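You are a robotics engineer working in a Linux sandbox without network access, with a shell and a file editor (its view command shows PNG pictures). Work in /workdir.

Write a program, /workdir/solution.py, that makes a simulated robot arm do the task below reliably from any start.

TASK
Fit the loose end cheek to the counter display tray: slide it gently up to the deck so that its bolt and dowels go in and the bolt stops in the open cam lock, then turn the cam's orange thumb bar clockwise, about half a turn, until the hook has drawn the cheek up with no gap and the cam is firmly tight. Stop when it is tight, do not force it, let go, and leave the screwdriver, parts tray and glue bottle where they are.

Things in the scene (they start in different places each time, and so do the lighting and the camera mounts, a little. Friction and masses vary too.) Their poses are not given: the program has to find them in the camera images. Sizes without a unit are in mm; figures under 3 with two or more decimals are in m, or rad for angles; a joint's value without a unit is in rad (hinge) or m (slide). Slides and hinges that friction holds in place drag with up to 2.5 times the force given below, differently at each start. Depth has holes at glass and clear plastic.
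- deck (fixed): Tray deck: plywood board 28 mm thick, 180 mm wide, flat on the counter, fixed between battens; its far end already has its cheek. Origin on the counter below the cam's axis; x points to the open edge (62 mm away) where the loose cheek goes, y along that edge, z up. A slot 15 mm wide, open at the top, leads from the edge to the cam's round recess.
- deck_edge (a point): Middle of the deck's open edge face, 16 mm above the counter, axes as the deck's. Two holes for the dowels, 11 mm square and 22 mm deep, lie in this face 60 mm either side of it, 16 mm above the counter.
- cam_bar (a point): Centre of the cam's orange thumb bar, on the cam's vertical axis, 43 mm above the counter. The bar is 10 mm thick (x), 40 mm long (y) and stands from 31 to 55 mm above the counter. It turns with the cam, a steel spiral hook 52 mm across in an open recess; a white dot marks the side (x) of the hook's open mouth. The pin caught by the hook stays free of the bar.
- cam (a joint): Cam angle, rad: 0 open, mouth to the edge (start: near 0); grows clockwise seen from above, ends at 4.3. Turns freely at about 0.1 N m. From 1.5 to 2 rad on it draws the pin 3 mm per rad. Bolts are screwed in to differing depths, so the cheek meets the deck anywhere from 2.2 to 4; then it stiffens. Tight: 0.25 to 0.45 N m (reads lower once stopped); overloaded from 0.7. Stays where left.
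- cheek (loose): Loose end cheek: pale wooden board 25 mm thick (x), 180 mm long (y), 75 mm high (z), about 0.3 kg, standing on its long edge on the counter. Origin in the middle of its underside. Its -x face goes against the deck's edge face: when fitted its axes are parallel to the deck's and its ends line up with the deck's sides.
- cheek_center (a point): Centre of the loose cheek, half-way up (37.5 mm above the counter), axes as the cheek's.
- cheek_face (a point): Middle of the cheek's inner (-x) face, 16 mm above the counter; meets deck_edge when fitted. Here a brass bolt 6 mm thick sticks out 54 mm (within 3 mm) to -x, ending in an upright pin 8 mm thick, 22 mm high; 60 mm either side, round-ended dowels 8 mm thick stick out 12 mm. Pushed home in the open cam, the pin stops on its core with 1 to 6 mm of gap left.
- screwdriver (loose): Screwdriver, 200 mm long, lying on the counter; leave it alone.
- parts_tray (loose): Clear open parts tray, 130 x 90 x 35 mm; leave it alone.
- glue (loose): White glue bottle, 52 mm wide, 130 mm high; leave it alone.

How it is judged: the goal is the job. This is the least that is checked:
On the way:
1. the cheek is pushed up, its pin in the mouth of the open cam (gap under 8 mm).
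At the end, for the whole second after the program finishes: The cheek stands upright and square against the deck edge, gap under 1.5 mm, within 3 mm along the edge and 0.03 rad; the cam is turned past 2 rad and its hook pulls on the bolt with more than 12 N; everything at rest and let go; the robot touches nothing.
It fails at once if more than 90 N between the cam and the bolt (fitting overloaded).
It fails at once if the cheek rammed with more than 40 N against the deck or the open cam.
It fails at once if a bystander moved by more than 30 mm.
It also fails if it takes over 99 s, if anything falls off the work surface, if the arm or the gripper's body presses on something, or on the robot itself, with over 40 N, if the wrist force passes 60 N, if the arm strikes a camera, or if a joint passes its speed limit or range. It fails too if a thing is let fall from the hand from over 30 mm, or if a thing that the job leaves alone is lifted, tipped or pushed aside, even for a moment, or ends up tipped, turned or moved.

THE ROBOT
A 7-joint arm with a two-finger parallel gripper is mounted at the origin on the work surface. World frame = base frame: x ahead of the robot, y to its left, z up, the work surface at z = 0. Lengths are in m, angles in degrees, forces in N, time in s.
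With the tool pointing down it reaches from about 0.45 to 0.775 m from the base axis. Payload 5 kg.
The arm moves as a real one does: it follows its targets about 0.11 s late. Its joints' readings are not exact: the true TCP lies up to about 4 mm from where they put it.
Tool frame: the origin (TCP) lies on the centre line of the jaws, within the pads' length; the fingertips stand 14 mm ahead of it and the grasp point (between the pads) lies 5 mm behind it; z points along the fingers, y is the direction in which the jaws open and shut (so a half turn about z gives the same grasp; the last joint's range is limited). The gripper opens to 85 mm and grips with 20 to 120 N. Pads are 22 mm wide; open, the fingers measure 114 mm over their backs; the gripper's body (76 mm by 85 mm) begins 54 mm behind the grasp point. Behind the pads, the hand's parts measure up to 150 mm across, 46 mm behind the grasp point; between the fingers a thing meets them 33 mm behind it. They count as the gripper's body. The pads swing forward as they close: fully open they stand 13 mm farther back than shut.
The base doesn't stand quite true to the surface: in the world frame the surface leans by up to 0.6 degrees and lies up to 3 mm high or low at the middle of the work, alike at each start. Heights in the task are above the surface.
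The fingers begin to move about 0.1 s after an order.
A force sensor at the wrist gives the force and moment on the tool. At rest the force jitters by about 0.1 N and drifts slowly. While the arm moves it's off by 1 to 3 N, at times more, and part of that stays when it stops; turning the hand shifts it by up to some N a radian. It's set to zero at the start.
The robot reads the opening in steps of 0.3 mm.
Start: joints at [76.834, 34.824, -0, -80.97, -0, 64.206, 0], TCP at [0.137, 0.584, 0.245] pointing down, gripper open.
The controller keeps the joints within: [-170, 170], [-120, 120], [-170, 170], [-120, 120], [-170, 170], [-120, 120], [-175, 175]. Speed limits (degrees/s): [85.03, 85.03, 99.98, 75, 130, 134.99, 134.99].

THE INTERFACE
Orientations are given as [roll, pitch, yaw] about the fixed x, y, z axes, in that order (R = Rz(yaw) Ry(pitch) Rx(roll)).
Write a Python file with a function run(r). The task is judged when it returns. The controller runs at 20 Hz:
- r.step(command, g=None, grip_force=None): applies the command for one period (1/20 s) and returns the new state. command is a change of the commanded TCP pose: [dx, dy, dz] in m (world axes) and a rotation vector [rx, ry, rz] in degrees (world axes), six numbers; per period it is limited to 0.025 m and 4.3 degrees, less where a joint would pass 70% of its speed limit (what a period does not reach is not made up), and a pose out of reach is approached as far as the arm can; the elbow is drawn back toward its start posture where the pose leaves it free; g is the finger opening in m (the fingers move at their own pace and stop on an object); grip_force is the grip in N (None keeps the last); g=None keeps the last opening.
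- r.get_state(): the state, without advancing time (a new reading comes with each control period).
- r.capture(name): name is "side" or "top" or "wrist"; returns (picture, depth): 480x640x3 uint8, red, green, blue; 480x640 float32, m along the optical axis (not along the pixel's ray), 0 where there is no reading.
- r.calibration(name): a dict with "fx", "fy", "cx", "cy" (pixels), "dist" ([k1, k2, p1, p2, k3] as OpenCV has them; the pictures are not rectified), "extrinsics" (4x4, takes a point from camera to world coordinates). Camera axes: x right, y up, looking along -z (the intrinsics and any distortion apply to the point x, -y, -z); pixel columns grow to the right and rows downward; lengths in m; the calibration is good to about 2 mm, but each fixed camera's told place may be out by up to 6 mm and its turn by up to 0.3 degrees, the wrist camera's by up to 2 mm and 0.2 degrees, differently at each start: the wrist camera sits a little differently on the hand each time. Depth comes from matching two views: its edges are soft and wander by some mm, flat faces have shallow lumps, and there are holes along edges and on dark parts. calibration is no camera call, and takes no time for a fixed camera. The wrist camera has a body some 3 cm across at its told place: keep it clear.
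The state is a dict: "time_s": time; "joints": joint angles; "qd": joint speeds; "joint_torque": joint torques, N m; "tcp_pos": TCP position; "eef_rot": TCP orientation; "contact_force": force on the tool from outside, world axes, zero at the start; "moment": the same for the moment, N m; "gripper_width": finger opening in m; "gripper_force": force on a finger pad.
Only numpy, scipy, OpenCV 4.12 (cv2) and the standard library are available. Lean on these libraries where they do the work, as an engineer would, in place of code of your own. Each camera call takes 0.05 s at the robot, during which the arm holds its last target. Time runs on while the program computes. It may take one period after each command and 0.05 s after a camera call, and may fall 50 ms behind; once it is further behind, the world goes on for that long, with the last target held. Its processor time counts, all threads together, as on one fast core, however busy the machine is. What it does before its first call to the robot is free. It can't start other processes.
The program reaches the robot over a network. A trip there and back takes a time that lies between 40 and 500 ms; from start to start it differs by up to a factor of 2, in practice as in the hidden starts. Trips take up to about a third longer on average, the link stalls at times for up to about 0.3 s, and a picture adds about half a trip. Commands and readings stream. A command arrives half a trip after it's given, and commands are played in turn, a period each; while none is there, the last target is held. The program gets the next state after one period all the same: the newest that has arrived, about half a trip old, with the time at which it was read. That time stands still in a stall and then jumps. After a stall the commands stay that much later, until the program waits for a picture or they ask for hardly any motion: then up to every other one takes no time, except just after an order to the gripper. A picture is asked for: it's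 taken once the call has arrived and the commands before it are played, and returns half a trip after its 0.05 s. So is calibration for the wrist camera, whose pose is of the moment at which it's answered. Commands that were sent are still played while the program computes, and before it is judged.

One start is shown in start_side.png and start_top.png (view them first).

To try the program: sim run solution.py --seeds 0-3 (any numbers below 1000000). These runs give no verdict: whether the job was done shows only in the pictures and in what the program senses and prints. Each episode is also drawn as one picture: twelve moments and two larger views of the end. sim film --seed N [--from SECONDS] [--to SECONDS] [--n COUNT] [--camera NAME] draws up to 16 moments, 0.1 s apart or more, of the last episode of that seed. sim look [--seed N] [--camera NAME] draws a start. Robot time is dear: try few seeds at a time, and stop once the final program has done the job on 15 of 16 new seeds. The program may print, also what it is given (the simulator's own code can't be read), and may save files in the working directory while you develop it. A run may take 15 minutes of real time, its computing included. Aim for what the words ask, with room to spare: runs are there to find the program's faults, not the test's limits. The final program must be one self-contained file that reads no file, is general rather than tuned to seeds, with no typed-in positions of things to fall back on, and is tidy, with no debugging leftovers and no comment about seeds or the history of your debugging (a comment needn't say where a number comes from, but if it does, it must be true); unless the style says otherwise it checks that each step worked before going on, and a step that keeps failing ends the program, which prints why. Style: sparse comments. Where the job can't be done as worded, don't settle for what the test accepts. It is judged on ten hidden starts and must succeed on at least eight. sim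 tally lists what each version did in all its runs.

View /workdir/start_side.png

View /workdir/start_top.png

```bash
cd /workdir; ls -la; sim --help; sim run --help; sim film --help; sim look --help; nproc; python3 -V
```

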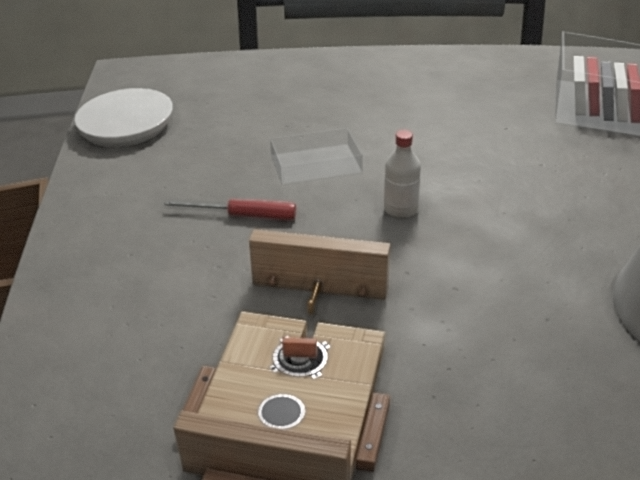

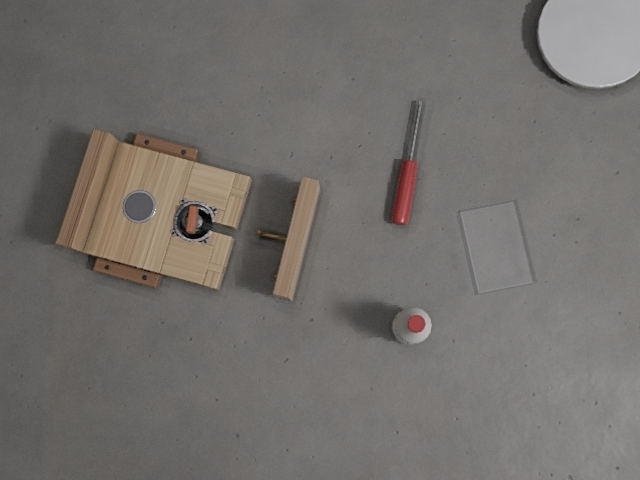

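```text
total 700
drwxr-xr-x  3 agent agent   4096 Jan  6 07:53 .
drwxr-xr-x 23 root  root    4096 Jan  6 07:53 ..
drwxr-xr-x  2 agent agent   4096 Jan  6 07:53 pics
-rw-r--r--  1 agent agent 354282 Jan  1  1970 start_side.png
-rw-r--r--  1 agent agent 344736 Jan  1  1970 start_top.png
usage: sim [-h] {run,look,film,tally} ...

positional arguments:
  {run,look,film,tally}

options:
  -h, --help            show this help message and exit
usage: sim run [-h] [--seeds SEEDS] [--film] program

positional arguments:
  program

options:
  -h, --help     show this help message and exit
  --seeds SEEDS
  --film
usage: sim film [-h] [--seed SEED] [--from START] [--to STOP] [--n N]
                [--camera CAMERA]

options:
  -h, --help       show this help message and exit
  --seed SEED
  --from START
  --to STOP
  --n N
  --camera CAMERA
usage: sim look [-h] [--seed SEED] [--camera CAMERA]

options:
  -h, --help       show this help message and exit
  --seed SEED
  --camera CAMERA
4
Python 3.13.15
```

```bash
cd /workdir; for s in 1 2 3 4 5 6; do sim look --seed $s --camera top; done; sim look --seed 1 --camera wrist; sim look --seed 1 --camera side; ls pics
```

```text
picture: /workdir/pics/look_1.png
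picture: /workdir/pics/look_2.png
picture: /workdir/pics/look_3.png
picture: /workdir/pics/look_4.png
picture: /workdir/pics/look_5.png
picture: /workdir/pics/look_6.png
picture: /workdir/pics/look_7.png
picture: /workdir/pics/look_8.png
look_1.png
look_2.png
look_3.png
look_4.png
look_5.png
look_6.png
look_7.png
look_8.png
```

```bash
cd /workdir; python3 -c "
import cv2,numpy as np
im=[cv2.imread(f'pics/look_{i}.png') for i in range(1,9)]
print([i.shape for i in im])
im.append(im[0]*0)
cv2.imwrite('m.png',np.vstack([np.hstack(im[i*3:i*3+3]) for i in range(3)]))"
```

View /workdir/m.png

```text
[(480, 640, 3), (480, 640, 3), (480, 640, 3), (480, 640, 3), (480, 640, 3), (480, 640, 3), (480, 640, 3), (480, 640, 3)]
```

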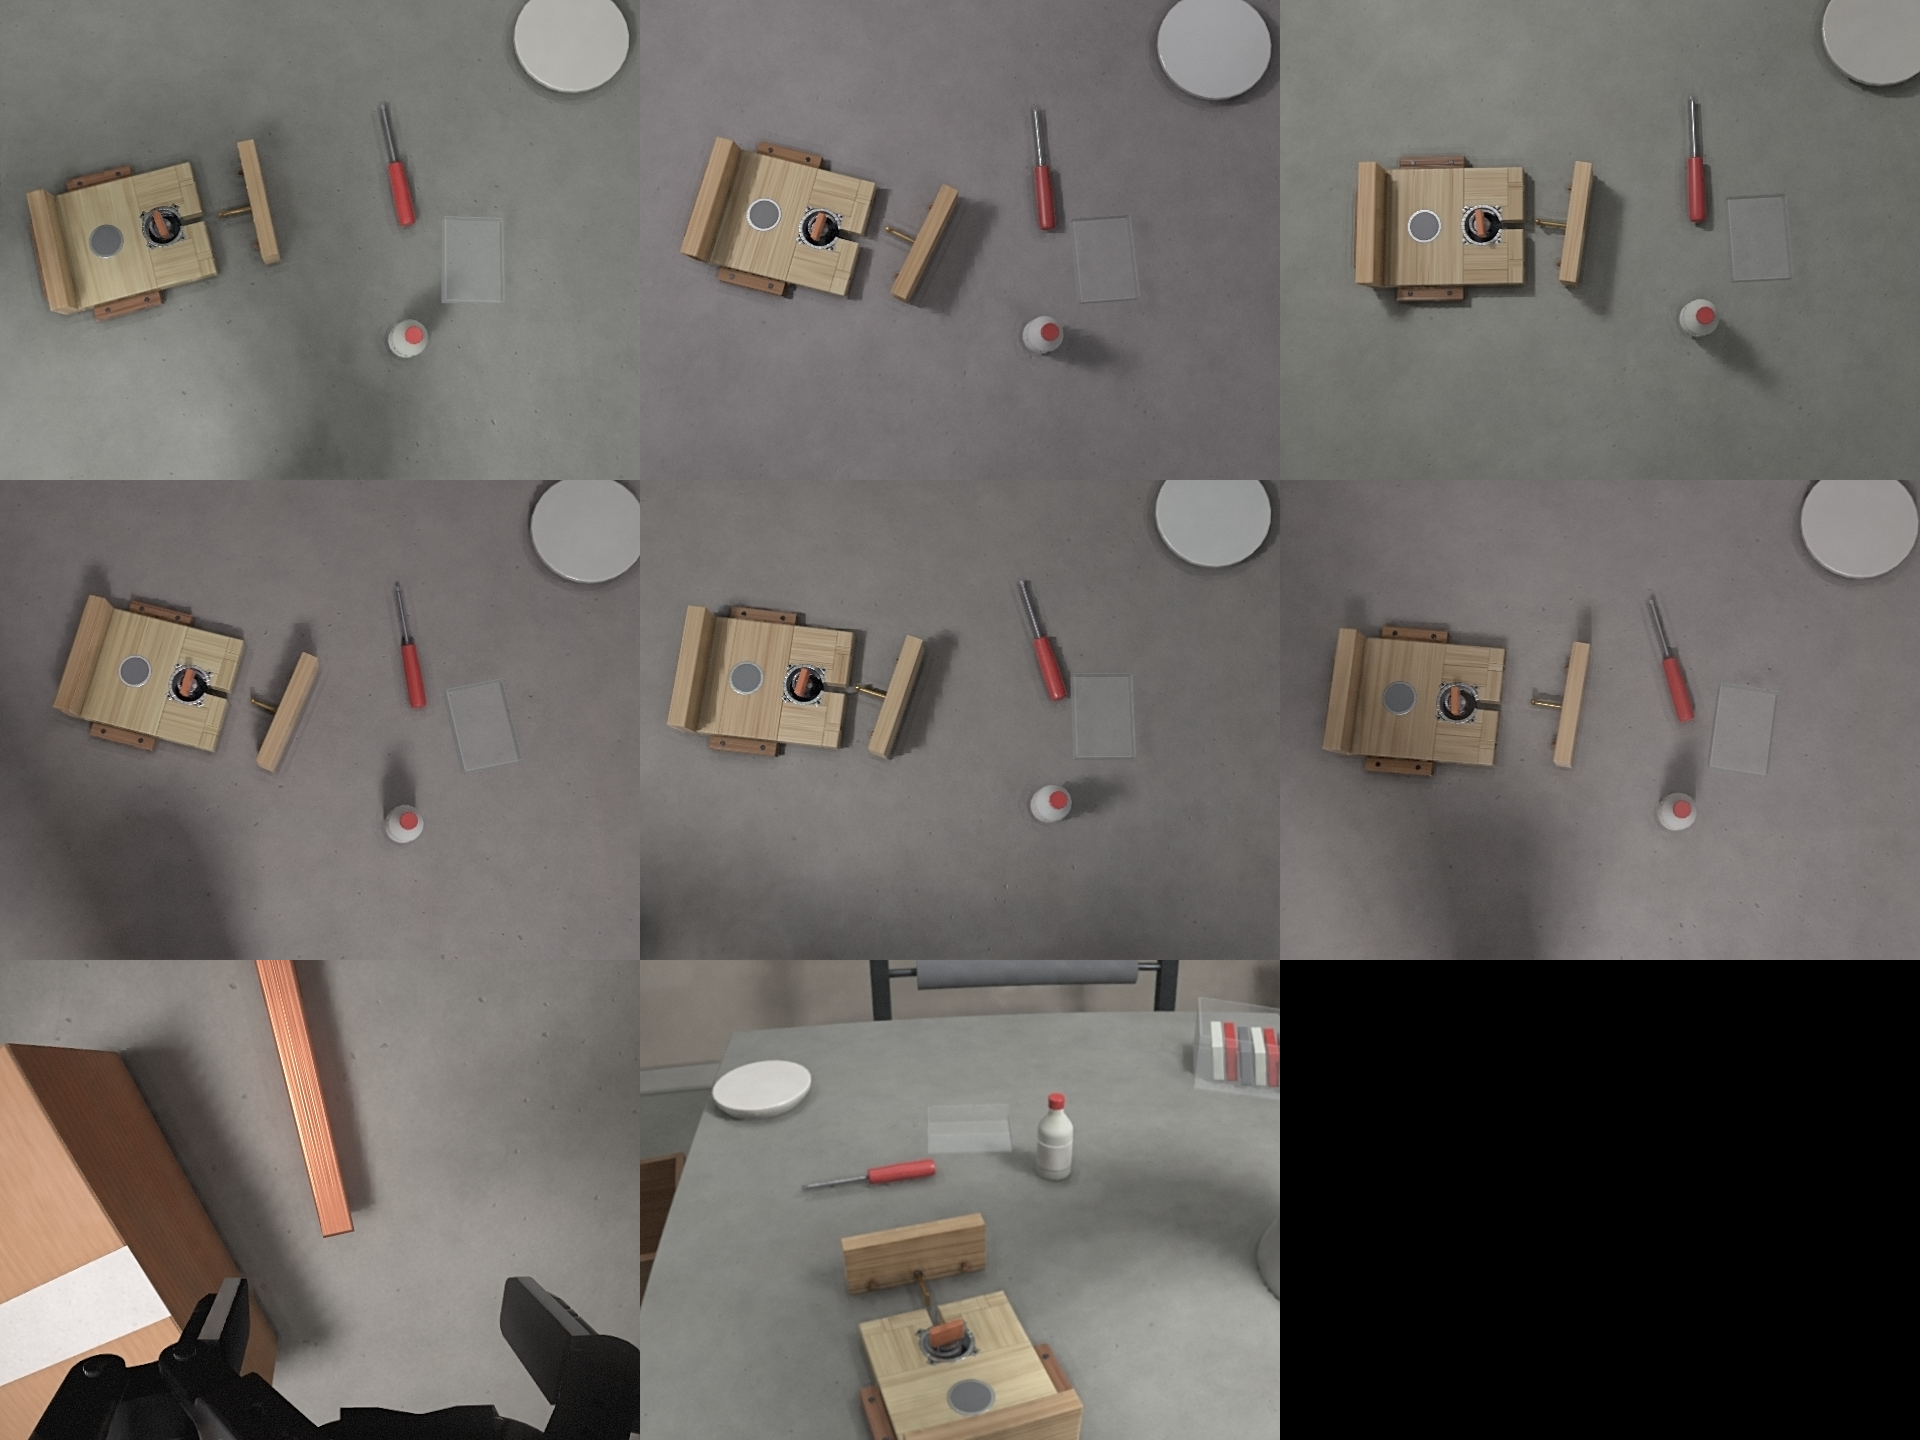

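```bash
cd /workdir; mkdir -p d; cat > p0.py <<'E'
import numpy as np, pickle, time
def run(r):
    s=r.get_state(); print(s)
    out={}
    for n in ['top','side','wrist']:
        c=r.calibration(n); out[n]=(r.capture(n),c); print(n,c, r.get_state()['time_s'])
    out['s']=s
    pickle.dump(out,open('d/p0_%d.pkl'%(time.time()*1000%1e8),'wb'))
E
sim run p0.py --seeds 1-2; ls d
```

```text
seed 1: ran (2.04 s)
  peaks (forces smoothed over 0.04 s; joint_speed as a share of its limit): {'wrist_N': 0.04, 'joint_speed': 0.0}
  printed:
    {'time_s': 0.0, 'joints': array([ 7.68340029e+01,  3.48253370e+01,  3.82890771e-04, -8.09717935e+01,
            5.82958554e-04,  6.42067098e+01, -8.73388155e-04]), 'qd': array([-0.03398929, -0.00880628,  0.05307295,  0.02918277,  0.03638785,
            0.01231962,  0.02693816]), 'joint_torque': array([-3.99140289e-01, -5.84922919e+01, -5.86546743e-01,  2.38548485e+01,
           -6.26019935e-01,  3.25496728e-02,  2.83328475e-02]), 'tcp_pos': array([0.13665066, 0.58420009, 0.24530223]), 'eef_rot': array([-1.79999256e+02,  3.84040316e-03,  7.68349369e+01]), 'contact_force': array([0., 0., 0.]), 'moment': array([ 0.00202768, -0.00463924,  0.00137257]), 'gripper_force': 0.0, 'gripper_width': 0.08552599999999999}
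    top {'fx': 780.6121017141678, 'fy': 780.6121017141678, 'cx': 324.1642649893399, 'cy': 239.58574468382176, 'dist': array([0.06644269, 0.        , 0.        , 0.        , 0.        ]), 'extrinsics': array([[-0.01990256,  0.98436133, -0.17503332,  0.30632462],
           [-0.99975178, -0.02134765, -0.00637695, -0.14867081],
           [-0.01001377,  0.17486295,  0.98454186,  1.20161136],
           [ 0.        ,  0.        ,  0.        ,  1.        ]])} 0.1583
    side {'fx': 866.0616960150452, 'fy': 866.0616960150452, 'cx': 321.4744136847587, 'cy': 235.80646780884956, 'dist': array([-0.39285947,  0.        ,  0.        ,  0.        ,  0.        ]), 'extrinsics': array([[-0.99747195, -0.05153665,  0.04892526,  0.56768815],
           [ 0.06998641, -0.59316879,  0.80203036,  0.78265218],
           [-0.01231303,  0.80342689,  0.59527609,  0.7403255 ],
           [ 0.        ,  0.        ,  0.        ,  1.        ]])} 0.375
    wrist {'fx': 434.783408486319, 'fy': 434.783408486319, 'cx': 316.4521848323064, 'cy': 242.4126641767493, 'dist': array([-0.07891423,  0.        ,  0.        ,  0.        ,  0.        ]), 'extrinsics': array([[ 9.73915016e-01,  2.17696482e-01,  6.40139369e-02,
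             1.31995028e-01],
           [-2.26912335e-01,  9.33635065e-01,  2.77193717e-01,
             6.60393328e-01],
           [ 5.78440883e-04, -2.84488675e-01,  9.58679226e-01,
             3.74435103e-01],
           [ 0.00000000e+00,  0.00000000e+00,  0.00000000e+00,
             1.00000000e+00]])} 0.6917
seed 2: ran (1.87 s)
  peaks (forces smoothed over 0.04 s; joint_speed as a share of its limit): {'wrist_N': 0.04, 'joint_speed': 0.0}
  printed:
    {'time_s': 0.0, 'joints': array([ 7.68368099e+01,  3.48254084e+01,  1.72420056e-03, -8.09699121e+01,
           -1.68601638e-03,  6.42083830e+01,  5.16473391e-04]), 'qd': array([ 0.0357095 ,  0.01001995,  0.03040474, -0.04603623,  0.03056302,
           -0.01175633,  0.01235254]), 'joint_torque': array([-4.03904348e-01, -5.85209793e+01, -6.33257872e-01,  2.38173036e+01,
           -6.45298051e-01,  2.26672059e-02, -4.98362371e-03]), 'tcp_pos': array([0.13662073, 0.58421387, 0.24531331]), 'eef_rot': array([1.79999467e+02, 3.70349705e-03, 7.68384425e+01]), 'contact_force': array([0., 0., 0.]), 'moment': array([ 0.00051066,  0.00266417, -0.00145101]), 'gripper_force': 0.0, 'gripper_width': 0.08552599999999999}
    top {'fx': 780.6121017141678, 'fy': 780.6121017141678, 'cx': 324.1642649893399, 'cy': 239.58574468382176, 'dist': array([0.06644269, 0.        , 0.        , 0.        , 0.        ]), 'extrinsics': array([[ 0.01453031,  0.9852479 , -0.17051524,  0.31778193],
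           [-0.99965797,  0.01802257,  0.01895059, -0.13174603],
           [ 0.02174416,  0.17018156,  0.98517279,  1.20695788],
           [ 0.        ,  0.        ,  0.        ,  1.        ]])} 0.1333
    side {'fx': 866.0616960150452, 'fy': 866.0616960150452, 'cx': 321.4744136847587, 'cy': 235.80646780884956, 'dist': array([-0.39285947,  0.        ,  0.        ,  0.        ,  0.        ]), 'extrinsics': array([[-0.99952967, -0.01122205,  0.02853954,  0.56407568],
           [ 0.02955083, -0.60120701,  0.79854673,  0.78645865],
           [ 0.00819683,  0.79901452,  0.60125586,  0.76212354],
           [ 0.        ,  0.        ,  0.        ,  1.        ]])} 0.3
    wrist {'fx': 434.783408486319, 'fy': 434.783408486319, 'cx': 316.4521848323064, 'cy': 242.4126641767493, 'dist': array([-0.07891423,  0.        ,  0.        ,  0.        ,  0.        ]), 'extrinsics': array([[ 9.73914993e-01,  2.17696582e-01,  6.40139371e-02,
             1.31994395e-01],
           [-2.26912431e-01,  9.33635057e-01,  2.77193667e-01,
             6.60392584e-01],
           [ 5.78458237e-04, -2.84488627e-01,  9.58679241e-01,
             3.74435795e-01],
           [ 0.00000000e+00,  0.00000000e+00,  0.00000000e+00,
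             1.00000000e+00]])} 0.5417
2 run
p0_22086133.pkl
p0_22086241.pkl
```

```bash
cd /workdir; cat > u.py <<'E'
import numpy as np, cv2, pickle
def cloud(depth,c):
    K=np.array([[c['fx'],0,c['cx']],[0,c['fy'],c['cy']],[0,0,1]])
    v,u=np.mgrid[:480,:640]
    n=cv2.undistortPoints(np.stack([u,v],-1).reshape(-1,1,2).astype(np.float32),K,np.array(c['dist'])).reshape(480,640,2)
    P=np.stack([n[...,0]*depth,-n[...,1]*depth,-depth],-1)
    E=np.array(c['extrinsics'])
    return P@E[:3,:3].T+E[:3,3]
def hm(P,depth,lo=-0.01,hi=0.09):
    im=cv2.applyColorMap((np.clip((P[...,2]-lo)/(hi-lo),0,1)*255).astype(np.uint8),cv2.COLORMAP_TURBO); im[depth==0]=0
    return im
E
python3 -c "
from u import *
import glob
rows=[]
for f in sorted(glob.glob('d/p0*')):
    o=pickle.load(open(f,'rb'));row=[]
    for n in ['top','side','wrist']:
        (im,d),c=o[n];P=cloud(d,c);row.append(hm(P,d))
        if n=='top': print(P[226,160],P[200,258],P[340,410],P[400,300])
    rows.append(np.hstack(row))
cv2.imwrite('m.png',np.vstack(rows))"
```

View /workdir/m.png

```text
[0.53744332 0.09554458 0.03253792] [ 0.5877692  -0.0496736   0.00196442] [ 0.3668369  -0.27261094  0.12649036] [ 0.28023871 -0.12205668  0.00279469]
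[0.53732612 0.10510453 0.04899634] [ 0.56917982 -0.04429815  0.07083465] [ 0.35615551 -0.25656516  0.12049341] [ 0.27564759 -0.09968958  0.00087548]
```

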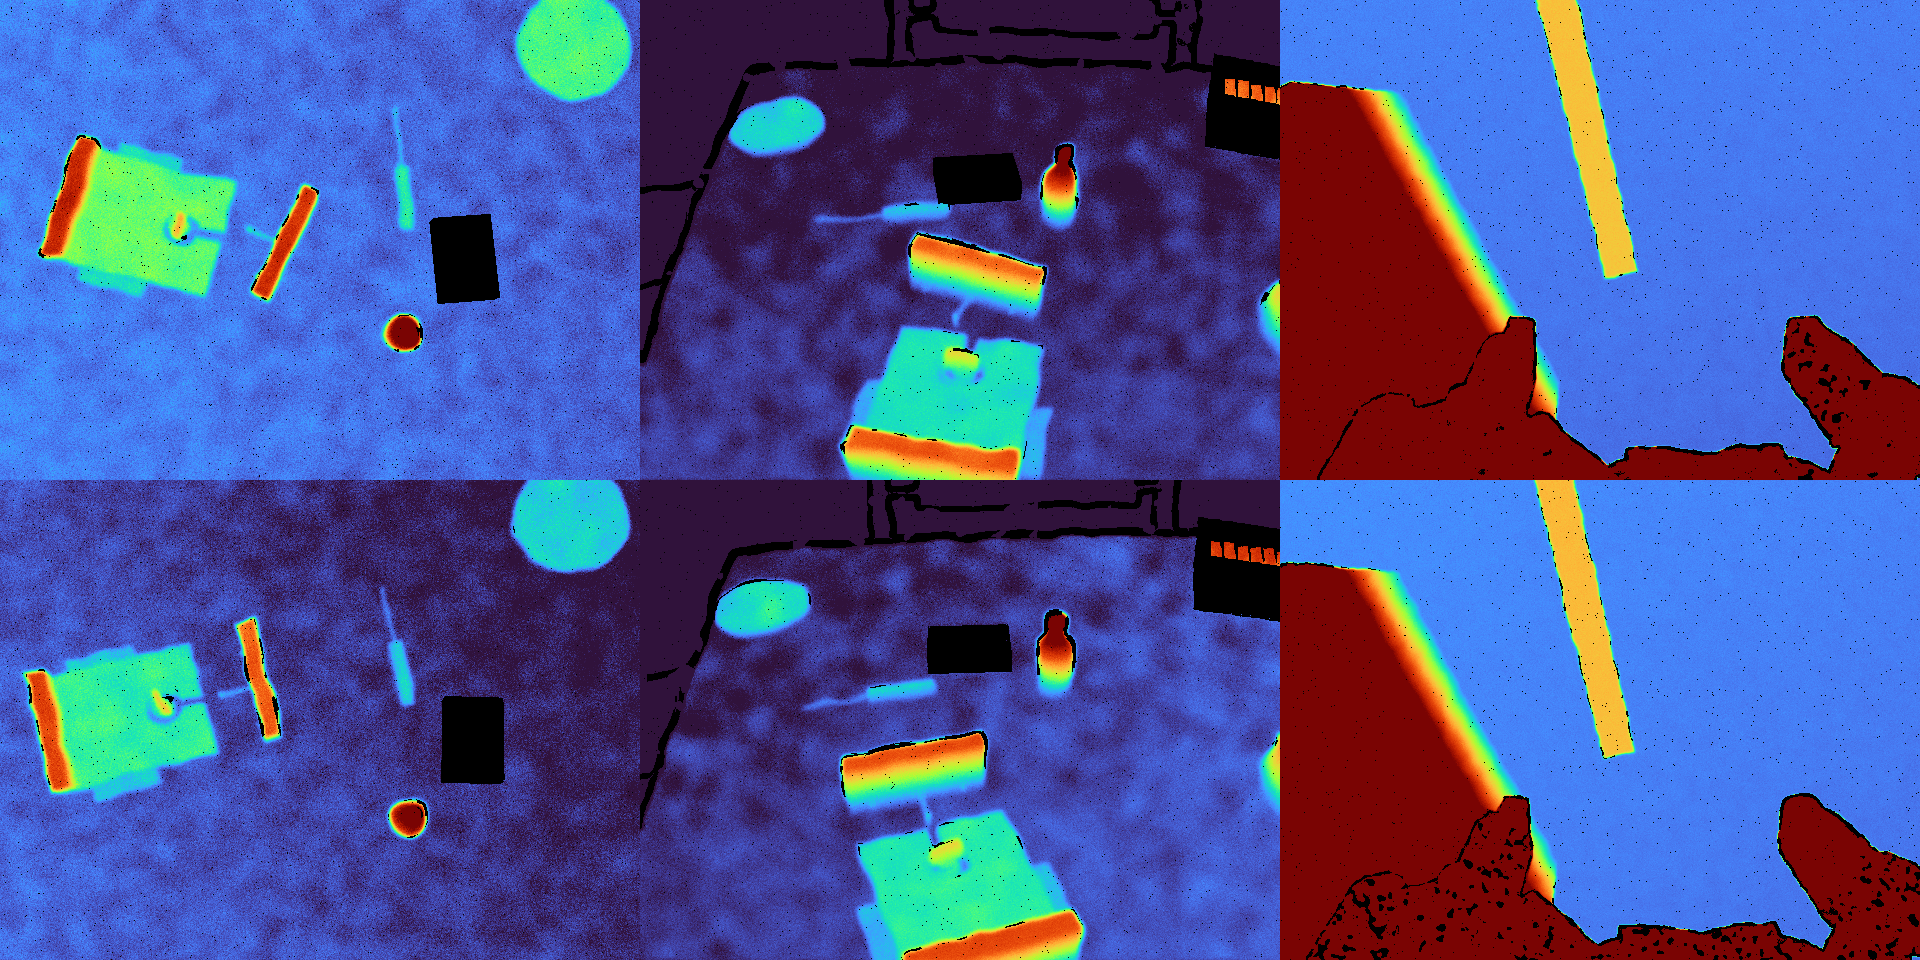

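```bash
cd /workdir; cat > p1.py <<'E'
import numpy as np, pickle, time
from scipy.spatial.transform import Rotation as Ro
def run(r):
    s=r.get_state()
    out={'w':[]}
    out['top']=(r.capture('top'),r.calibration('top'))
    cur=np.r_[s['tcp_pos'],s['eef_rot'][2]]
    log=[]
    def go(p,T):
        nonlocal cur
        n=int(T*20);a=cur.copy();p=np.array(p,float)
        for i in range(1,n+1):
            t=i/n;t=t*t*(3-2*t);q=a+(p-a)*t;d=q-cur;cur=q
            s=r.step([*d[:3],0,0,d[3]]);log.append(s)
    def shot():
        for i in range(12): s=r.step([0]*6);log.append(s)
        im=r.capture('wrist');c=r.calibration('wrist');s=r.step([0]*6)
        print(s['time_s'],cur,s['tcp_pos'].round(4),s['eef_rot'].round(2),s['joints'].round(1),s['contact_force'].round(2),s['moment'].round(3))
        out['w'].append((im,c,s))
    go([.42,.42,.26,45],1.5)
    go([.52,.02,.24,0],2);shot()
    go([.52,.02,.14,0],1);shot()
    go([.52,.08,.12,0],1);shot()
    go([.54,.06,.2,90],2);shot()
    go([.57,.03,.24,170],2);shot()
    out['log']=log
    pickle.dump(out,open('d/p1_%d.pkl'%(time.time()*1000%1e8),'wb'))
E
sim run p1.py --seeds 1-2; python3 -c "
from u import *
import glob
for k,f in enumerate(sorted(glob.glob('d/p1*'))):
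    o=pickle.load(open(f,'rb'));ims=[]
    for (im,d),c,s in o['w']: ims.append(im[...,::-1])
    (im,d),c,s=o['w'][1];ims.append(hm(cloud(d,c),d))
    cv2.imwrite(f'm{k}.png',np.vstack([np.hstack(ims[:3]),np.hstack(ims[3:])]))"
```

View /workdir/m0.png

View /workdir/m1.png

```text
seed 1: ran (15.94 s)
  peaks (forces smoothed over 0.04 s; joint_speed as a share of its limit): {'wrist_N': 1.56, 'joint_speed': 0.46}
  printed:
    4.6333 [0.52 0.02 0.24 0.  ] [0.52 0.02 0.24] [180.  -0.  -0.] [ 12.1  26.2 -13.  -96.5   6.7  58.1  -3.2] [-2.02  0.31 -0.03] [-0.     0.015 -0.006]
    6.6083 [0.52 0.02 0.14 0.  ] [0.52 0.02 0.14] [ 1.8e+02 -1.0e-02  0.0e+00] [   7.1   34.4   -6.5 -100.5    5.1   45.4   -1.9] [-2.18  0.15 -0.02] [-0.009  0.012 -0.01 ]
    8.5833 [0.52 0.08 0.12 0.  ] [0.52 0.08 0.12] [-180.   -0.   -0.] [ 11.3  36.8  -3.4 -99.9   2.9  43.4   6.4] [-2.08  0.11  0.05] [-0.01   0.009 -0.009]
    11.5583 [5.4e-01 6.0e-02 2.0e-01 9.0e+01] [0.54   0.0601 0.2   ] [-180.   -0.   90.] [ -2.   31.8  11.4 -94.3  -7.3  54.6 -78. ] [ 0.44  0.22 -0.01] [ 0.    -0.007 -0.003]
    14.5333 [5.7e-01 3.0e-02 2.4e-01 1.7e+02] [0.57 0.03 0.24] [-180.    0.  170.] [  -7.6   32.4   15.3  -87.1   -9.2   61.7 -160.2] [ 0.28  2.6  -0.14] [ 0.012 -0.001 -0.042]
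seed 2: ran (15.49 s)
  peaks (forces smoothed over 0.04 s; joint_speed as a share of its limit): {'wrist_N': 1.56, 'joint_speed': 0.46}
  printed:
    4.525 [0.52 0.02 0.24 0.  ] [0.5201 0.02   0.24  ] [ 1.8e+02 -0.0e+00 -1.0e-02] [ 12.1  26.2 -13.  -96.5   6.7  58.1  -3.2] [-0.72 -0.36  0.16] [-0.014 -0.002 -0.012]
    6.425 [0.52 0.02 0.14 0.  ] [0.5201 0.02   0.14  ] [ 1.8e+02 -0.0e+00 -1.0e-02] [   7.1   34.4   -6.5 -100.5    5.1   45.4   -1.9] [-0.68 -0.55  0.17] [-0.    -0.004 -0.007]
    8.325 [0.52 0.08 0.12 0.  ] [0.5201 0.08   0.12  ] [ 1.8e+02 -0.0e+00 -1.0e-02] [ 11.3  36.8  -3.4 -99.9   2.9  43.4   6.4] [-0.73 -0.45  0.03] [-0.004 -0.004 -0.011]
    11.2167 [5.4e-01 6.0e-02 2.0e-01 9.0e+01] [0.54 0.06 0.2 ] [-180.   -0.   90.] [ -2.   31.8  11.4 -94.3  -7.3  54.6 -78. ] [-0.02  0.2  -0.03] [-0.001  0.003 -0.003]
    14.1167 [5.7e-01 3.0e-02 2.4e-01 1.7e+02] [0.57   0.0301 0.24  ] [180.  -0. 170.] [  -7.6   32.4   15.3  -87.1   -9.2   61.7 -160.2] [-0.28  0.77 -0.06] [-0.015 -0.001  0.014]
seed 1 drawn, picture: /workdir/pics/film_4_1.png
seed 2 drawn, picture: /workdir/pics/film_4_2.png
2 run
```

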